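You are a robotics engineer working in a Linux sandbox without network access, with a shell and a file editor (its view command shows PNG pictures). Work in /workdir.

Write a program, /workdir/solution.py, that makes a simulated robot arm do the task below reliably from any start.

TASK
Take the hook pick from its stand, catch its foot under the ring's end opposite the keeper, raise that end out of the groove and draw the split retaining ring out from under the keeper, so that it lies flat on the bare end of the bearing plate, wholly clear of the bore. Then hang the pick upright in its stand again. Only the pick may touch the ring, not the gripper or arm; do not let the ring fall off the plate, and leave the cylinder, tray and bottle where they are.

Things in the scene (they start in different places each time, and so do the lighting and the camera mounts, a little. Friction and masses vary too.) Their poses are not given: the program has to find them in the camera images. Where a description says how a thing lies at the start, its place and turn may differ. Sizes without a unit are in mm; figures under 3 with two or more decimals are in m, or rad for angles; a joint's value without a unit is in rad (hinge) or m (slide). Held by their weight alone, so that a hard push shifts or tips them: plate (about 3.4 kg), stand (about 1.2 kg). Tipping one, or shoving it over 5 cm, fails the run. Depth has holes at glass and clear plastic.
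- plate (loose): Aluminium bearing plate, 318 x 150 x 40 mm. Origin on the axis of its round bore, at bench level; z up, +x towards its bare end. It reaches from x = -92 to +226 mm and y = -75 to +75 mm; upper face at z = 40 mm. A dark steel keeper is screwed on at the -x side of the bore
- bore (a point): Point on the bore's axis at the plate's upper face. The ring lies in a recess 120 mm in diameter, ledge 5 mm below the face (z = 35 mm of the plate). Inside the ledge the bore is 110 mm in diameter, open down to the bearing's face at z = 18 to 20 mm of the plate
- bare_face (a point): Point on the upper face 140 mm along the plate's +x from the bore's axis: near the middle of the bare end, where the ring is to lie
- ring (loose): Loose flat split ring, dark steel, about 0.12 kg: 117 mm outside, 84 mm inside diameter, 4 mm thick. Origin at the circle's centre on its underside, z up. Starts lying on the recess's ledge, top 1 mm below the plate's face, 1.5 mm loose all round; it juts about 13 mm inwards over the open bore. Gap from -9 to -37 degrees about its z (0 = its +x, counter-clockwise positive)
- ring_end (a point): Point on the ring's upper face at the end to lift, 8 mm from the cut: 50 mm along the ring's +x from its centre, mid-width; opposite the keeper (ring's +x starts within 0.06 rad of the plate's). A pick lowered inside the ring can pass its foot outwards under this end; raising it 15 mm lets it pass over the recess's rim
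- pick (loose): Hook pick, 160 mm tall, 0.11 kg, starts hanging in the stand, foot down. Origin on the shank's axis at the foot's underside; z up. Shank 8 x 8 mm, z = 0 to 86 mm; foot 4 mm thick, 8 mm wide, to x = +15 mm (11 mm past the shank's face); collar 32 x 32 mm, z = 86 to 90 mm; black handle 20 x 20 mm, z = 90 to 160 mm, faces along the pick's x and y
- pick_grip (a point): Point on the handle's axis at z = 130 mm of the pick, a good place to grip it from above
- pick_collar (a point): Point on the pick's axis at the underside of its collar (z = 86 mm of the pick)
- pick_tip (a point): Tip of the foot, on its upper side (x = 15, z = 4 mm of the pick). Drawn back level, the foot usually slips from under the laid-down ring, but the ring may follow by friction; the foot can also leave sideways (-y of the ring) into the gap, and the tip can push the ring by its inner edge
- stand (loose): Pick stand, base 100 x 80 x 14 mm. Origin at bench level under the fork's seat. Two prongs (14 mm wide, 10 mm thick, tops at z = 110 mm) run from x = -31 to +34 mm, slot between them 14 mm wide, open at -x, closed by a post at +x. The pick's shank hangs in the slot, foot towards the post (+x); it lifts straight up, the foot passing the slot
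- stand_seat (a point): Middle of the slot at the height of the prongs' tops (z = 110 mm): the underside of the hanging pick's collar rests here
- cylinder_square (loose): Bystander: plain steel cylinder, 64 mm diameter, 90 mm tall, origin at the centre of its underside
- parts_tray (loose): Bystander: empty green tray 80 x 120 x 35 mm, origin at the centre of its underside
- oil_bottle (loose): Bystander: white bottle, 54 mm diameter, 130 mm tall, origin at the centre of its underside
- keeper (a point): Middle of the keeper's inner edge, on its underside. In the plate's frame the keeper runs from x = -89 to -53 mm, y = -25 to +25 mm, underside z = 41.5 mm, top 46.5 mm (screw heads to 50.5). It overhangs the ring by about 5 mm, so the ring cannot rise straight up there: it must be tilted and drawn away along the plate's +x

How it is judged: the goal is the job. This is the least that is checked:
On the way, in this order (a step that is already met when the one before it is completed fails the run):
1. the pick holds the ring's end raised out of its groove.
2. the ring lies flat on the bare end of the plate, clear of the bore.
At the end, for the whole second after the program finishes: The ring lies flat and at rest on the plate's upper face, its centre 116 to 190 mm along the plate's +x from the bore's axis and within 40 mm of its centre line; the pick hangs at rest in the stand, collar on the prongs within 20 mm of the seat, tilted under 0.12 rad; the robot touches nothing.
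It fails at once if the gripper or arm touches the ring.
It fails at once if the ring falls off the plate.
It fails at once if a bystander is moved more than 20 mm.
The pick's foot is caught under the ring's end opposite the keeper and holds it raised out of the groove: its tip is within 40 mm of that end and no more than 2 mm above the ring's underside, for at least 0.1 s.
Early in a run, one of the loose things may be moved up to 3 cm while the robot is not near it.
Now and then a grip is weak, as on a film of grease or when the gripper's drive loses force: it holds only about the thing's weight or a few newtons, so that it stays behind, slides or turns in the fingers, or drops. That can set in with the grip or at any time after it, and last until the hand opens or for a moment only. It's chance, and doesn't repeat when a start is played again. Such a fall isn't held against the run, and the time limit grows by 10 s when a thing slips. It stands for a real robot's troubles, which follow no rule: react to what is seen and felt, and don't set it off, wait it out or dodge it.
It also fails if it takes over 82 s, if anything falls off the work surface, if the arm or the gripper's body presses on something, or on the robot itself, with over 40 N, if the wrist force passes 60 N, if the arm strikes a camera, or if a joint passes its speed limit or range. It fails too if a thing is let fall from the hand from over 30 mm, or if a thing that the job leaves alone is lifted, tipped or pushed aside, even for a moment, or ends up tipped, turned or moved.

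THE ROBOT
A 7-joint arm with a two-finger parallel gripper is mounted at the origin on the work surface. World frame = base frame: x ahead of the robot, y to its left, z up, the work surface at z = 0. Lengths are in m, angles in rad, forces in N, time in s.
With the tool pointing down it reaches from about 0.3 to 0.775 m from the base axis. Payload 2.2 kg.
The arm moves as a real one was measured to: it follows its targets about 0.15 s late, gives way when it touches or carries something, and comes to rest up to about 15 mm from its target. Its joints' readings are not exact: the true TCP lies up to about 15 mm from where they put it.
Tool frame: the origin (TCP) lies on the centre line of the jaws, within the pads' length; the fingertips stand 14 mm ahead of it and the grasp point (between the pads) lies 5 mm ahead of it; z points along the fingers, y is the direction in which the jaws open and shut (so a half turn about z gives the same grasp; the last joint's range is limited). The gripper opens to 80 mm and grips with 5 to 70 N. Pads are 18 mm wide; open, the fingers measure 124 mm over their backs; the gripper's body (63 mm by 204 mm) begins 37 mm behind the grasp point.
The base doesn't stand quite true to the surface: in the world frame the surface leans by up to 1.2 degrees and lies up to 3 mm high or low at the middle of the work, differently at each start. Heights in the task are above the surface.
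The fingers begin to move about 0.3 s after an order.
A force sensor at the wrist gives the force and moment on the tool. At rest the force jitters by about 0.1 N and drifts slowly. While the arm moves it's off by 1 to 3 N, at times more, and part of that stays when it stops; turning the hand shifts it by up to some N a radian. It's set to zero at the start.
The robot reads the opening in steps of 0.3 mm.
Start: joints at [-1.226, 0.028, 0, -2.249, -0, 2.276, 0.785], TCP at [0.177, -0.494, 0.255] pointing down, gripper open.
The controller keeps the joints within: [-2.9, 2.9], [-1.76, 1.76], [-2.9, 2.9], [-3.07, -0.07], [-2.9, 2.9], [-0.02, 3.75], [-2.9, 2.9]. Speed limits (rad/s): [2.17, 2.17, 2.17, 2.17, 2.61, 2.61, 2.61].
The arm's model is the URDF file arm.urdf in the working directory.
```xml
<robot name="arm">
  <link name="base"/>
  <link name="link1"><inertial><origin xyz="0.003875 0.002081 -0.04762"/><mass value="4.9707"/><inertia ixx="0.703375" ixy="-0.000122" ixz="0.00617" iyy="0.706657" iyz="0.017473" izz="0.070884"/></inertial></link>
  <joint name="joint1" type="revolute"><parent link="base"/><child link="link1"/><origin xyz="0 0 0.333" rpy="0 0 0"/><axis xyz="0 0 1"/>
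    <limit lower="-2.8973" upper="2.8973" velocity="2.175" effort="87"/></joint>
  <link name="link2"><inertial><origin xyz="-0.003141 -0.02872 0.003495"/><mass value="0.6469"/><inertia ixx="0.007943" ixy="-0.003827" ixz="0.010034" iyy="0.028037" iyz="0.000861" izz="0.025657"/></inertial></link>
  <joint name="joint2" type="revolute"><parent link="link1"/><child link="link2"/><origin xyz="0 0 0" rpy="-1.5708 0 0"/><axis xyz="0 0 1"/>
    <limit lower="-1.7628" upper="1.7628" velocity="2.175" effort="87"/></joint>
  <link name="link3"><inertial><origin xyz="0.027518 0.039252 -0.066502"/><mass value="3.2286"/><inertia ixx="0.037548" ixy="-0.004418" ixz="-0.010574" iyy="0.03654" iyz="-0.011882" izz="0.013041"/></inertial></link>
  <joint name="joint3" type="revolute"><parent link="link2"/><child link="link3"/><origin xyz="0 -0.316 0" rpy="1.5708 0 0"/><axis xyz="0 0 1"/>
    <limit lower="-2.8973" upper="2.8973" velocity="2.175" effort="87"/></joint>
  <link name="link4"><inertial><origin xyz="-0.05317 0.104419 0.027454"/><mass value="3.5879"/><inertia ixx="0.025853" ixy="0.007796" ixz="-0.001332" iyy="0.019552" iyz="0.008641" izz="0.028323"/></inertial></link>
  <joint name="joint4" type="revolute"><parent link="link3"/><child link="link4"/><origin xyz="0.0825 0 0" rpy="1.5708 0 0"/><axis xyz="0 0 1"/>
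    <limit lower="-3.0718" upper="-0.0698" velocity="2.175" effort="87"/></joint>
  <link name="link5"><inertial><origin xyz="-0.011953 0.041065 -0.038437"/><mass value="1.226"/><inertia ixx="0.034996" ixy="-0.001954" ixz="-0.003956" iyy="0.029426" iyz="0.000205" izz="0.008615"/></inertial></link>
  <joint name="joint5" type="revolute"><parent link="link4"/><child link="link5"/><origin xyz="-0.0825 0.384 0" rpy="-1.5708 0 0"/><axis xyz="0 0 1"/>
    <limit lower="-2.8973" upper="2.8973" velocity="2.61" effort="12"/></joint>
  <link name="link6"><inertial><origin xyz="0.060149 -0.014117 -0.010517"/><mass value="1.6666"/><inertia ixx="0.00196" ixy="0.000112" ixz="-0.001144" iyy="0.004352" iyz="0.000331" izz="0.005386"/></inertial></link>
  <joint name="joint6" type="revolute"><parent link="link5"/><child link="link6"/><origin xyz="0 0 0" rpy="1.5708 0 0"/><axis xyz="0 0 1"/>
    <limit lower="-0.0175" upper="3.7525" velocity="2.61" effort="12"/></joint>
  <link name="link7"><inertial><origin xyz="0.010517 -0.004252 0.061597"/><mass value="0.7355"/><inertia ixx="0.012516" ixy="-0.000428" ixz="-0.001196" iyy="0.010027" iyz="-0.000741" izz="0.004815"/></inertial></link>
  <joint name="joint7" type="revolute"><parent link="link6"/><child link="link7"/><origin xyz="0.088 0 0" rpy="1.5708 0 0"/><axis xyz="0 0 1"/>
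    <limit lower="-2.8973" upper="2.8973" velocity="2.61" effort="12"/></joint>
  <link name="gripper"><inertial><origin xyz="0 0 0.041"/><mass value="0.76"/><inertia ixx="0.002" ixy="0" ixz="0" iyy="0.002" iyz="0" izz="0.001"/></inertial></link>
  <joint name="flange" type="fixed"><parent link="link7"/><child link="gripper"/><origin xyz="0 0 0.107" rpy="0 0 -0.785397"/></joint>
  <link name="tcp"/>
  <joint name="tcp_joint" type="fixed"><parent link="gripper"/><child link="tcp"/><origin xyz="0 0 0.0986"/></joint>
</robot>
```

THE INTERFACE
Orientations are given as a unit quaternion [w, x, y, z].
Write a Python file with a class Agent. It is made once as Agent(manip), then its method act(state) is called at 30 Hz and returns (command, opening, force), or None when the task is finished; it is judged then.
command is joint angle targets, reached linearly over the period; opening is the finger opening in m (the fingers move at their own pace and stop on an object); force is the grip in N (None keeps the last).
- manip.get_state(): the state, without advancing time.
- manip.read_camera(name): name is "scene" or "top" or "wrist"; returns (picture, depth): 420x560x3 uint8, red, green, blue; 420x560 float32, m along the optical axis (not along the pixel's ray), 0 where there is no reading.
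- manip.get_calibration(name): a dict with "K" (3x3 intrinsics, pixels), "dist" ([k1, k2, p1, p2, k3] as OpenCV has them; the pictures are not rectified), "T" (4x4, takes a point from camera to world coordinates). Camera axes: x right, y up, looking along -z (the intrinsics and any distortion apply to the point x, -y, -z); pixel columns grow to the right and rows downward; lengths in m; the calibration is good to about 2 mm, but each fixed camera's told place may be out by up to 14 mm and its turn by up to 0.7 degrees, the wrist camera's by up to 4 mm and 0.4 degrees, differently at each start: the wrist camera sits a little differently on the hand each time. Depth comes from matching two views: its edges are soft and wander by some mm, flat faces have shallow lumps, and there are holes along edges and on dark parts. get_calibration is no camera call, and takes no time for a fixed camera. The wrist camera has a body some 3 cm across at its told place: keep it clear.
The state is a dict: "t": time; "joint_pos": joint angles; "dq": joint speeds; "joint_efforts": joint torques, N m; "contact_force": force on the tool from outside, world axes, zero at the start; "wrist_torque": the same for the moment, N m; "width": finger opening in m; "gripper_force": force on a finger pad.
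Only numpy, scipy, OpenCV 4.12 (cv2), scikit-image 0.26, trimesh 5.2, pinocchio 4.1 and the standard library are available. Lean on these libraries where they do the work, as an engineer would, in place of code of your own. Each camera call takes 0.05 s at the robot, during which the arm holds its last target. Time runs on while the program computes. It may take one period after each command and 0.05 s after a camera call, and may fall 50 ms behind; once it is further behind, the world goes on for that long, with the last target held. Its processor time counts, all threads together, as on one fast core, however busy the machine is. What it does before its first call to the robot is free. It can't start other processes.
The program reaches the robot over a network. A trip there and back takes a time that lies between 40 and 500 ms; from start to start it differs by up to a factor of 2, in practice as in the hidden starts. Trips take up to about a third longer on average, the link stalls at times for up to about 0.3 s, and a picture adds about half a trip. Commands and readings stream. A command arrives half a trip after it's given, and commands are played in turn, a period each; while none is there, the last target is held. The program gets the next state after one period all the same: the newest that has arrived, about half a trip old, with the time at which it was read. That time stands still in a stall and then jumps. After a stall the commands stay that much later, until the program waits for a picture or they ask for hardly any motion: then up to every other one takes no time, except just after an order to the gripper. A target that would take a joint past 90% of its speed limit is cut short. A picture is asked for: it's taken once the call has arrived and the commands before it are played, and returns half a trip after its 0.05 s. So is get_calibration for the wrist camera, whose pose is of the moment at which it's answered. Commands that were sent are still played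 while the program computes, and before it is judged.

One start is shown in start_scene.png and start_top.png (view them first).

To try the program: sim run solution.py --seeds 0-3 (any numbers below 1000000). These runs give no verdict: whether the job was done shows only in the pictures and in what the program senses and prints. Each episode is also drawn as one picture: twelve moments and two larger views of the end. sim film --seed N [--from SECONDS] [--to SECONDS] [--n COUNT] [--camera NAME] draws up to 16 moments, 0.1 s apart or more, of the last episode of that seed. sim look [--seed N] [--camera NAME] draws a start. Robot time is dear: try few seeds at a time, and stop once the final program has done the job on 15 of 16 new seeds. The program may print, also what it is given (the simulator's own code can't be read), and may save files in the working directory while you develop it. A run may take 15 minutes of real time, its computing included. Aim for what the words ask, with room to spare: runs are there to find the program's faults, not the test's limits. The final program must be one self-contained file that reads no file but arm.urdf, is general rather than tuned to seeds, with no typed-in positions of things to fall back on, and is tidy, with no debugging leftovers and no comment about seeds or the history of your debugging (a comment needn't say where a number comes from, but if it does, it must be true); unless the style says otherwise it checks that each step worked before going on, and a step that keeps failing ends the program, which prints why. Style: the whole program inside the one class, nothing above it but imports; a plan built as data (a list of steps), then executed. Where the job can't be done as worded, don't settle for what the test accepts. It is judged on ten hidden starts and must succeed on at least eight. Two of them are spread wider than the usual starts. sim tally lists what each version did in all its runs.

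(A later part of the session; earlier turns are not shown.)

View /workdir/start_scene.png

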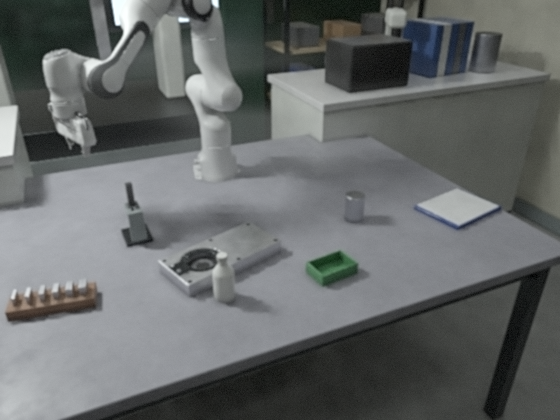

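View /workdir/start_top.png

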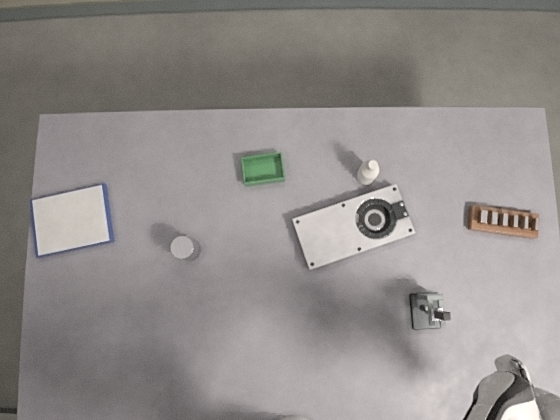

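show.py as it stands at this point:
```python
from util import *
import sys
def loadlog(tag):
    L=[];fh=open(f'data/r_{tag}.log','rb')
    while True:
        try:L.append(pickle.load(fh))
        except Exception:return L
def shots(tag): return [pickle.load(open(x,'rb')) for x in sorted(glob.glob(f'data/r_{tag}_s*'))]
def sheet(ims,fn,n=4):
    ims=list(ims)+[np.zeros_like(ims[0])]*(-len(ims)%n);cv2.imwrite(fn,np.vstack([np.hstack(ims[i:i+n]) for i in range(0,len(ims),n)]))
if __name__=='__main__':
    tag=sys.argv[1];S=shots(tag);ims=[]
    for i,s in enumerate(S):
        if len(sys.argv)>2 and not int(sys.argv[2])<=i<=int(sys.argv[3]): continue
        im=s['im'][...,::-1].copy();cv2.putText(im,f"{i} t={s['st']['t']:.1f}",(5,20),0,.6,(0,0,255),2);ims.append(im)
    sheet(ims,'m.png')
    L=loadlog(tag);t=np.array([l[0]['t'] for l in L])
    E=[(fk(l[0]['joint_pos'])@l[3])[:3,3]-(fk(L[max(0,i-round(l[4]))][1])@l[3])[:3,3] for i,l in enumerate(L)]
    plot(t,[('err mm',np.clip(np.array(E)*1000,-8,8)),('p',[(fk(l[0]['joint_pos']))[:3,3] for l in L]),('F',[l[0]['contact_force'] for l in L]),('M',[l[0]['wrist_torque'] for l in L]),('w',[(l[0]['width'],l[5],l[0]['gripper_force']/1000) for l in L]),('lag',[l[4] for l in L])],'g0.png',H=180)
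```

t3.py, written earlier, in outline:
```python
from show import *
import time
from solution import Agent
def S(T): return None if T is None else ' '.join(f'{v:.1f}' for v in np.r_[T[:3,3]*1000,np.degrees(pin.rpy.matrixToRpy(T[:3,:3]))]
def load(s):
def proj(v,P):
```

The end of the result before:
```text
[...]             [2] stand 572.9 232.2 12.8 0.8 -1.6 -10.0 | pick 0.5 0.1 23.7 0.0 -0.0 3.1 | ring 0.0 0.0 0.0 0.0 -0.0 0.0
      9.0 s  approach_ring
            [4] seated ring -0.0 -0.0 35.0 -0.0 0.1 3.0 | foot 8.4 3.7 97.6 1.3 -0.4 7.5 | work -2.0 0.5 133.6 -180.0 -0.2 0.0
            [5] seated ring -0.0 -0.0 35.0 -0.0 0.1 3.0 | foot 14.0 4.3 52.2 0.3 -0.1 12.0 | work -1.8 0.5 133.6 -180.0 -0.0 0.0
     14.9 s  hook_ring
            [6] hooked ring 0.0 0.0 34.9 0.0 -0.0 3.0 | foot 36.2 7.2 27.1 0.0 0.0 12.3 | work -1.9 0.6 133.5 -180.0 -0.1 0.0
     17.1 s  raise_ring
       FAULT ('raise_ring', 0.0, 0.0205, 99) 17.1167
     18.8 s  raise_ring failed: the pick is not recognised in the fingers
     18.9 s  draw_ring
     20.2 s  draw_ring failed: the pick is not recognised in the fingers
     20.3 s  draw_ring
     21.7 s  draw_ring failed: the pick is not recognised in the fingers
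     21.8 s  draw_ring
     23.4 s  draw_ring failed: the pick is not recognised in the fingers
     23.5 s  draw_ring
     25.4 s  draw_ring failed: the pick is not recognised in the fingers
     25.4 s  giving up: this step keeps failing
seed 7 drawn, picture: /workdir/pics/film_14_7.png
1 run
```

```bash
cd /workdir; python3 show.py 17471_17028 6 13; cp m.png m1.png; python3 show.py 16993_12300 3 18
```

View /workdir/m.png

View /workdir/m1.png

View /workdir/g0.png

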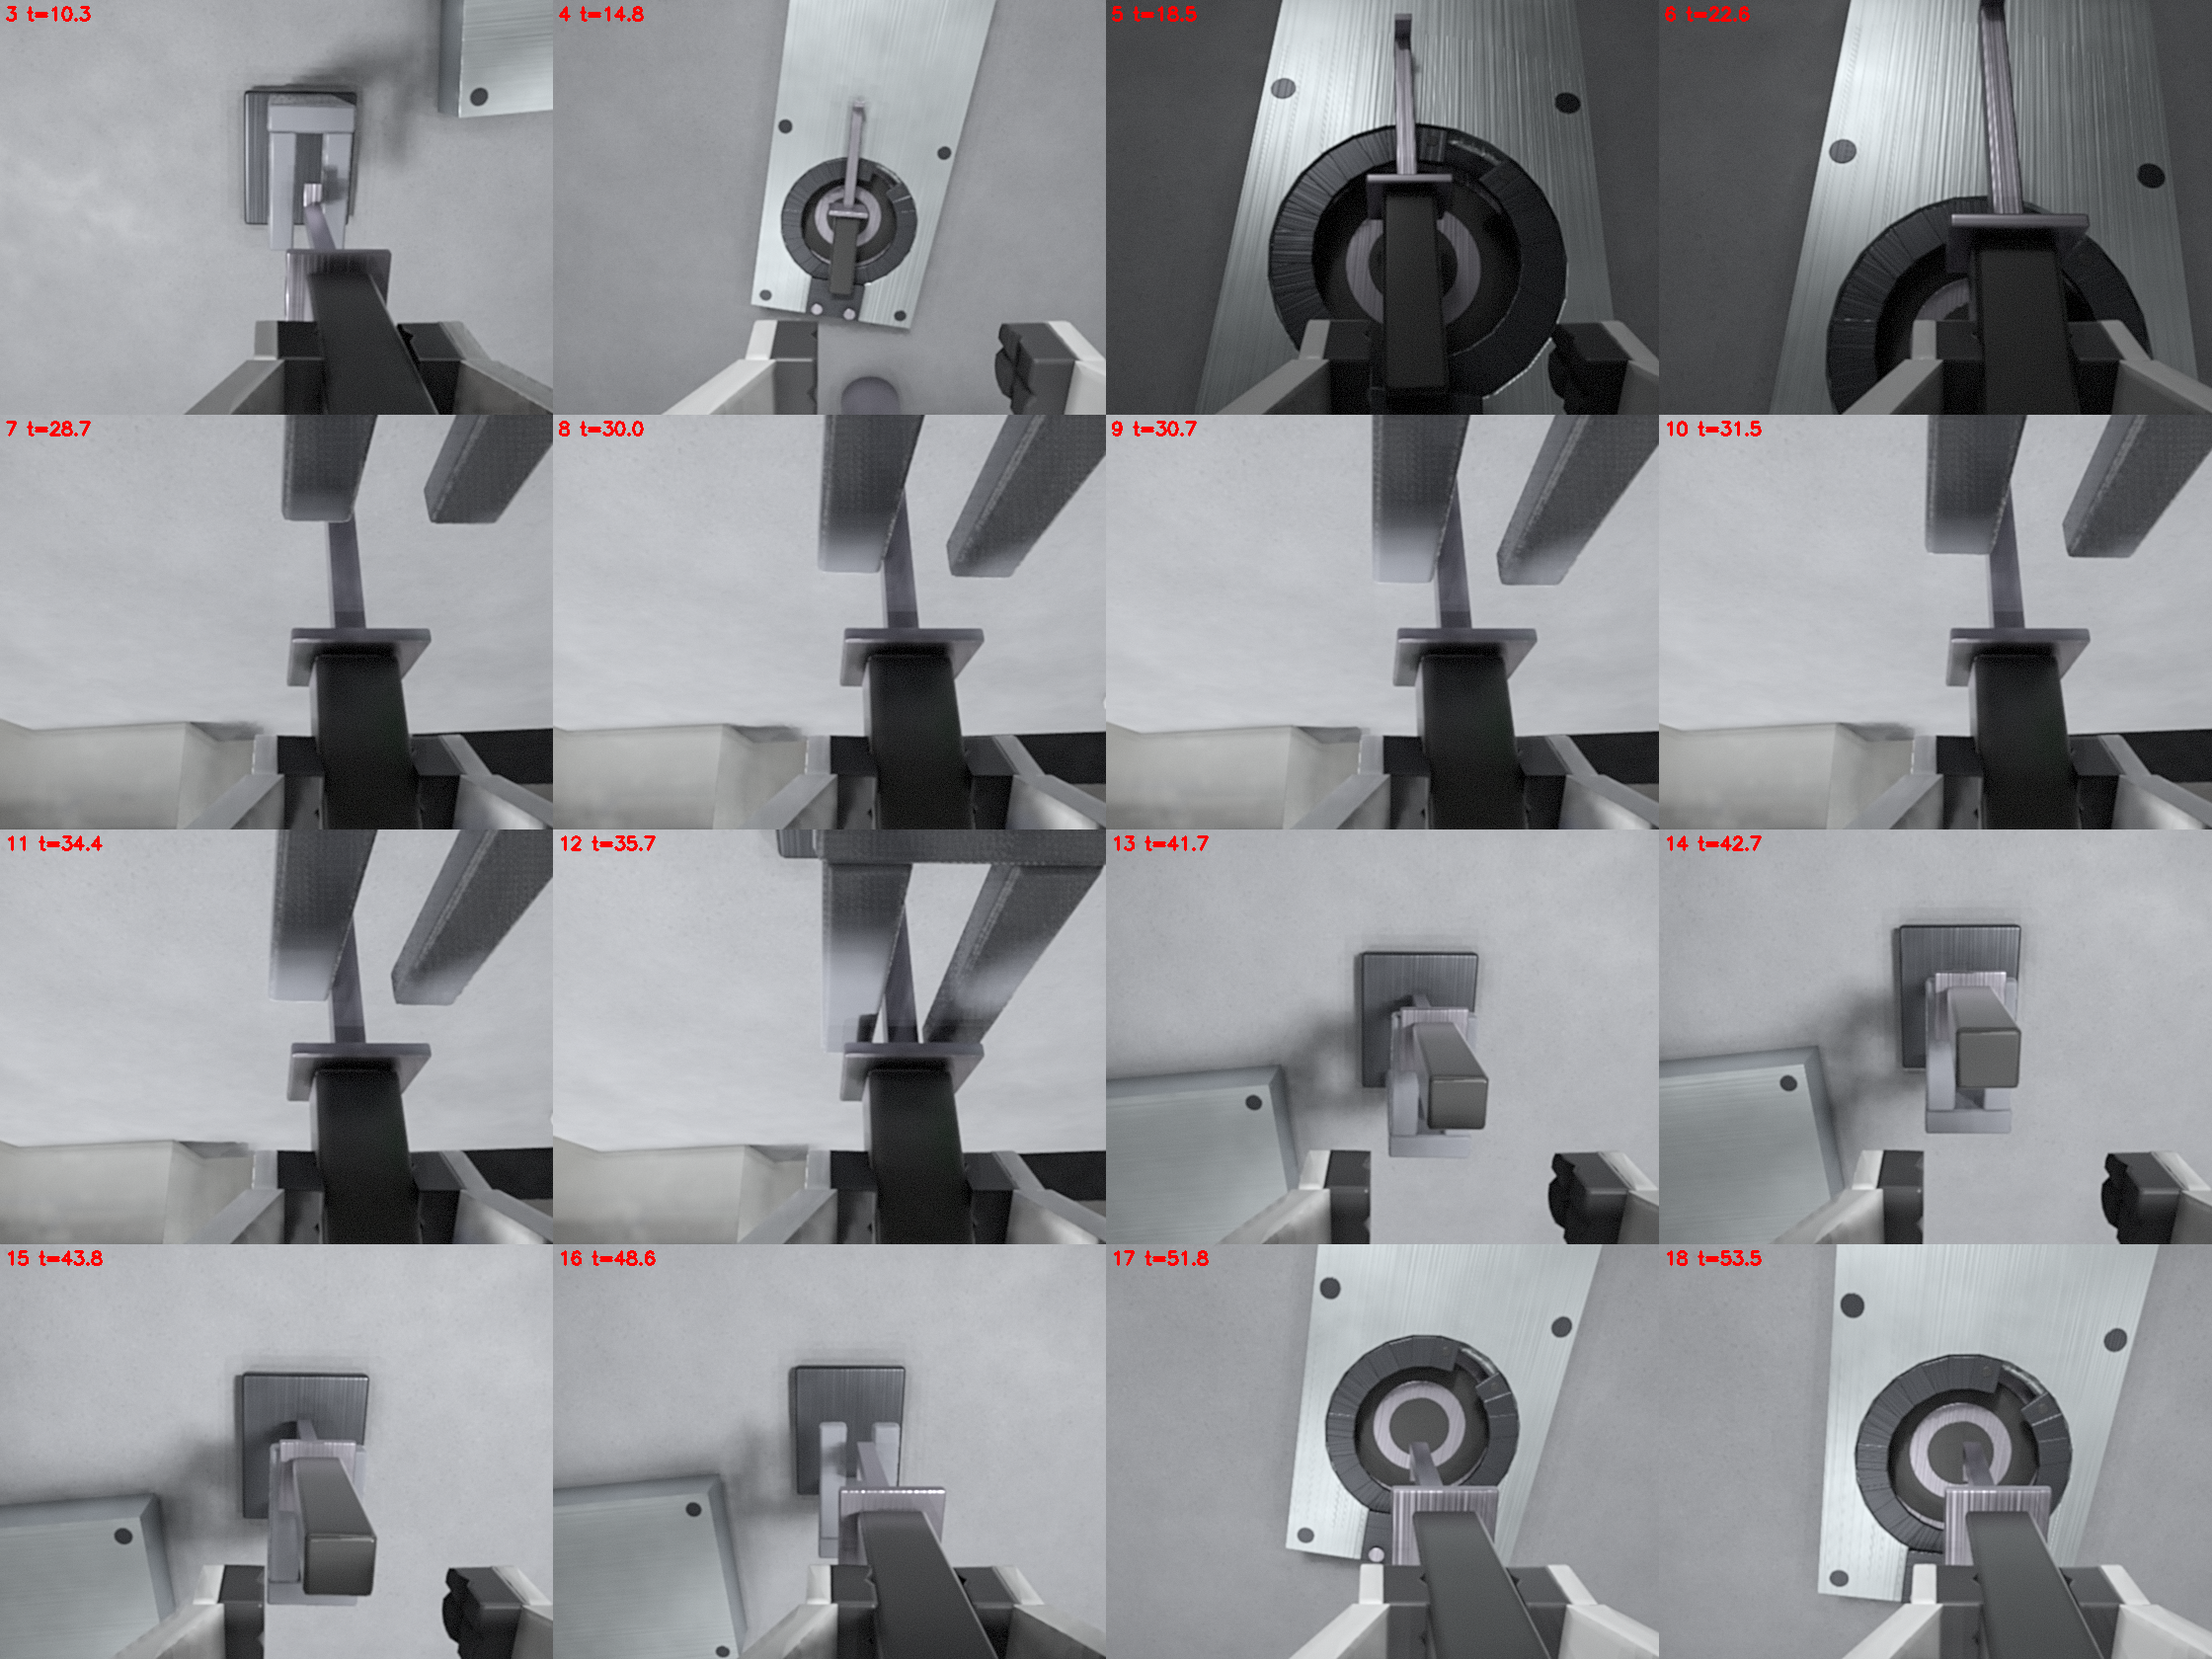

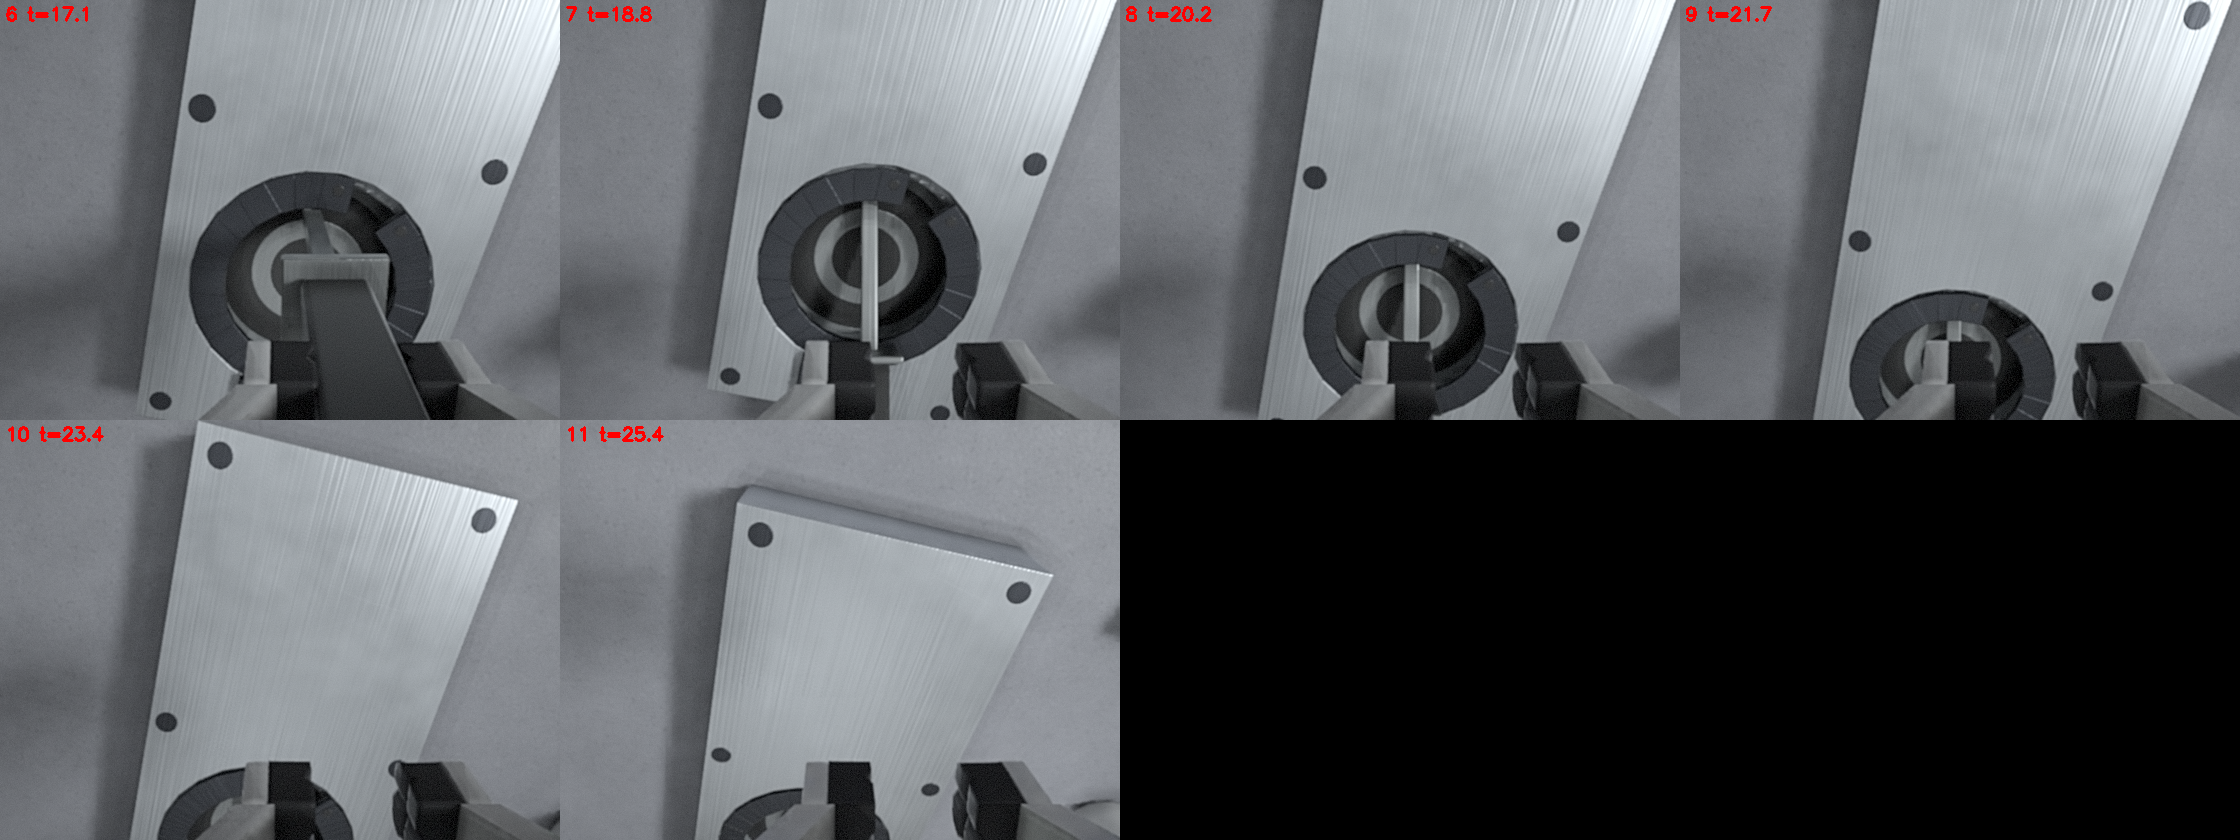

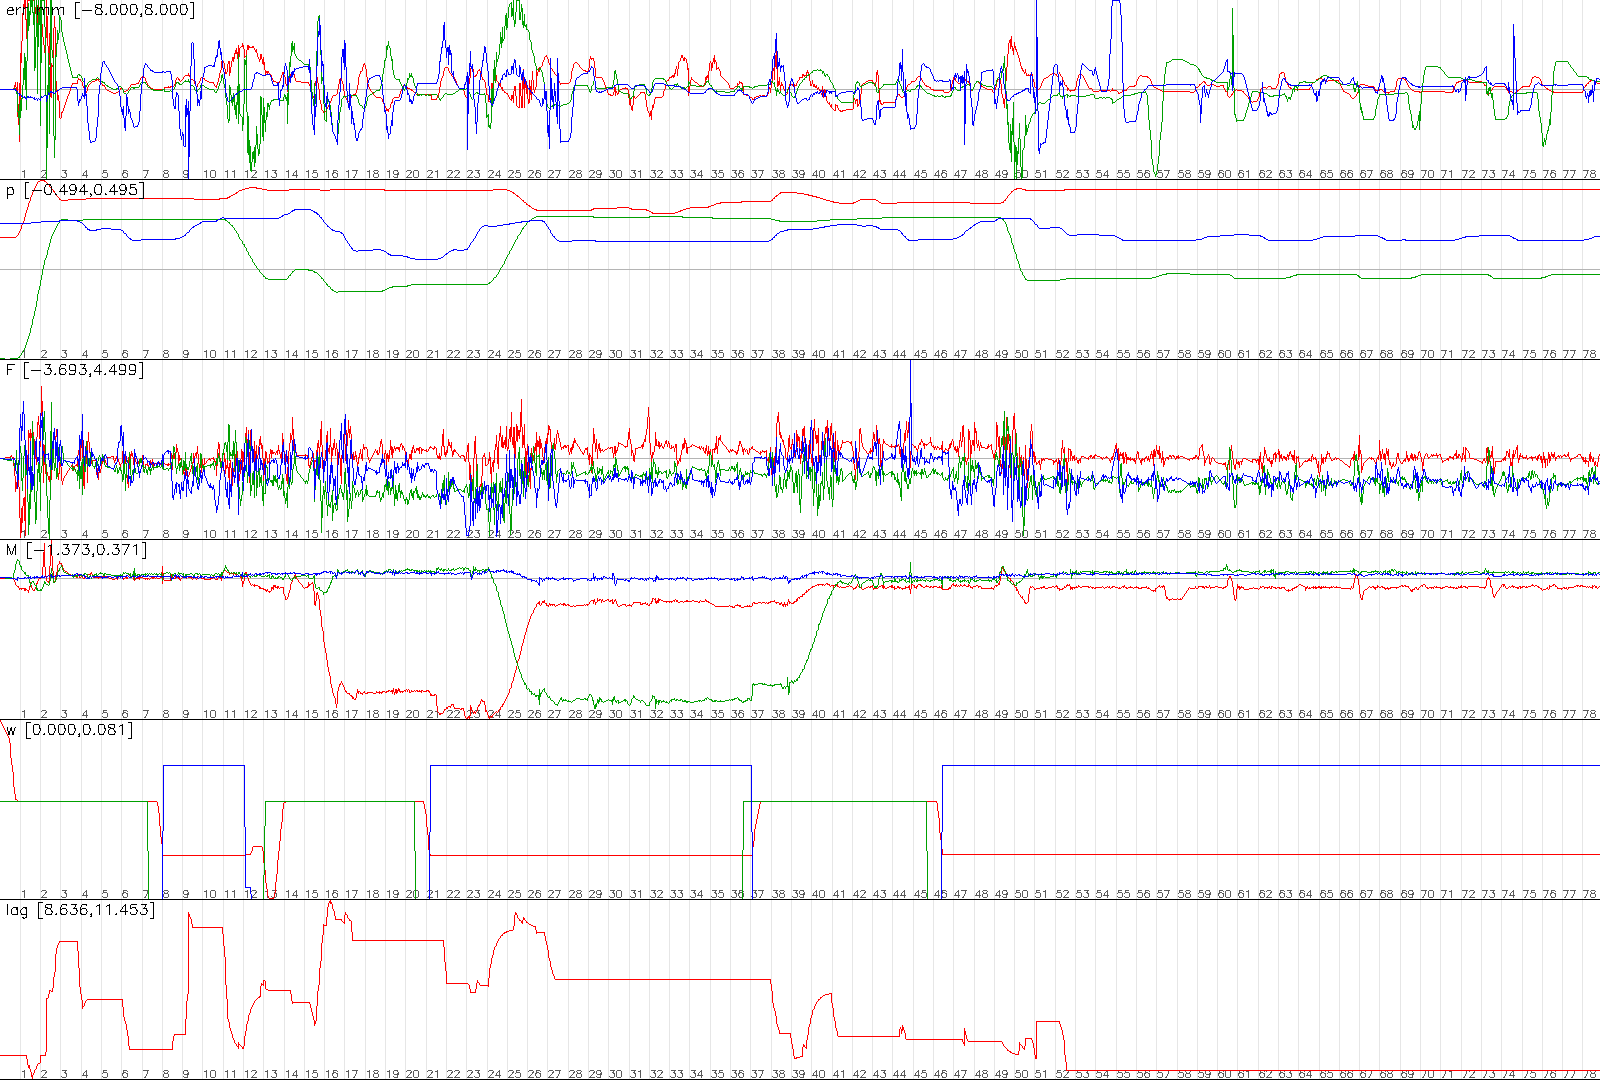

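```bash
cd /workdir; cat > t5.py <<'E'
from t3 import *
Sx=shots('16993_12300');ims=[]
toe=np.array([[(0.005,-0.004,0),(.015,0.004,0.004)]])
for i in(4,5):
    s=Sx[i];v=load(s);im=s['im'][...,::-1].copy()
    P=a.find_fallen_pick(v) if i==4 else a.refit_pick(v,P)
    print(S(P),np.round(a.evidence(v,a.PICK[:3],P)))
    pts=v.points[v.valid]
    for k in range(4):
        T=P@a.pose(yaw=k*np.pi/2);p=a.local(T,pts)
        print('  ',k,T[2,0].round(2),np.round(a.evidence(v,toe,T),1),np.sum((p[:,0]>.007)&(p[:,0]<.018)&(abs(p[:,1])<.005)&(abs(p[:,2]-.002)<.007)))
    draw(im,v,a.PICK,P,(0,255,0));ims+=[im,zmap(s['im'],s['dep'],dict(s['cal'],T=s['cam']),.03,.09)]
for i in (7,8,9,10,11,12):
    s=Sx[i];v=load(s);im=s['im'][...,::-1].copy();T=a.track_stand(v);print(i,S(a.stand),'->',S(T));draw(im,v,a.STAND,T,(0,0,255));draw(im,v,a.PICK,v.tool@a.work,(0,255,0))
    if i in(7,9):ims+=[im,zmap(s['im'],s['dep'],dict(s['cal'],T=s['cam']),0,.16)]
sheet(ims,'m.png')
E
python3 t5.py
```

View /workdir/m.png

```text
451.0 40.1 49.7 -13.6 85.7 -107.0 [279.  77. 367.]
   0 -1.0 [0.  0.  3.3] 0
   1 -0.02 [0.2 3.  3.3] 201
   2 1.0 [0.1 3.2 3.3] 45
   3 0.02 [0.1 3.1 3.2] 229
442.5 40.0 43.7 5.7 85.1 -87.2 [288.  11. 301.]
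   0 -1.0 [0.  0.  8.6] 0
   1 0.01 [2.4 6.4 8.8] 525
   2 1.0 [6.8 1.9 8.8] 293
   3 -0.01 [2.2 6.4 8.6] 508
7 397.9 281.3 9.0 1.3 -1.0 -12.7 -> 391.7 280.7 5.6 1.2 -1.1 -10.1
8 391.7 280.7 5.6 1.2 -1.1 -10.1 -> 395.2 278.7 5.3 1.3 -1.0 -12.9
9 395.2 278.7 5.3 1.3 -1.0 -12.9 -> 385.3 280.7 5.1 1.3 -1.0 -11.9
10 385.3 280.7 5.1 1.3 -1.0 -11.9 -> 364.1 285.4 4.9 1.2 -1.1 -10.5
11 364.1 285.4 4.9 1.2 -1.1 -10.5 -> 368.6 284.5 4.9 1.3 -1.0 -13.1
12 368.6 284.5 4.8 1.3 -1.0 -13.1 -> 382.3 280.5 4.4 1.3 -1.0 -12.4
```

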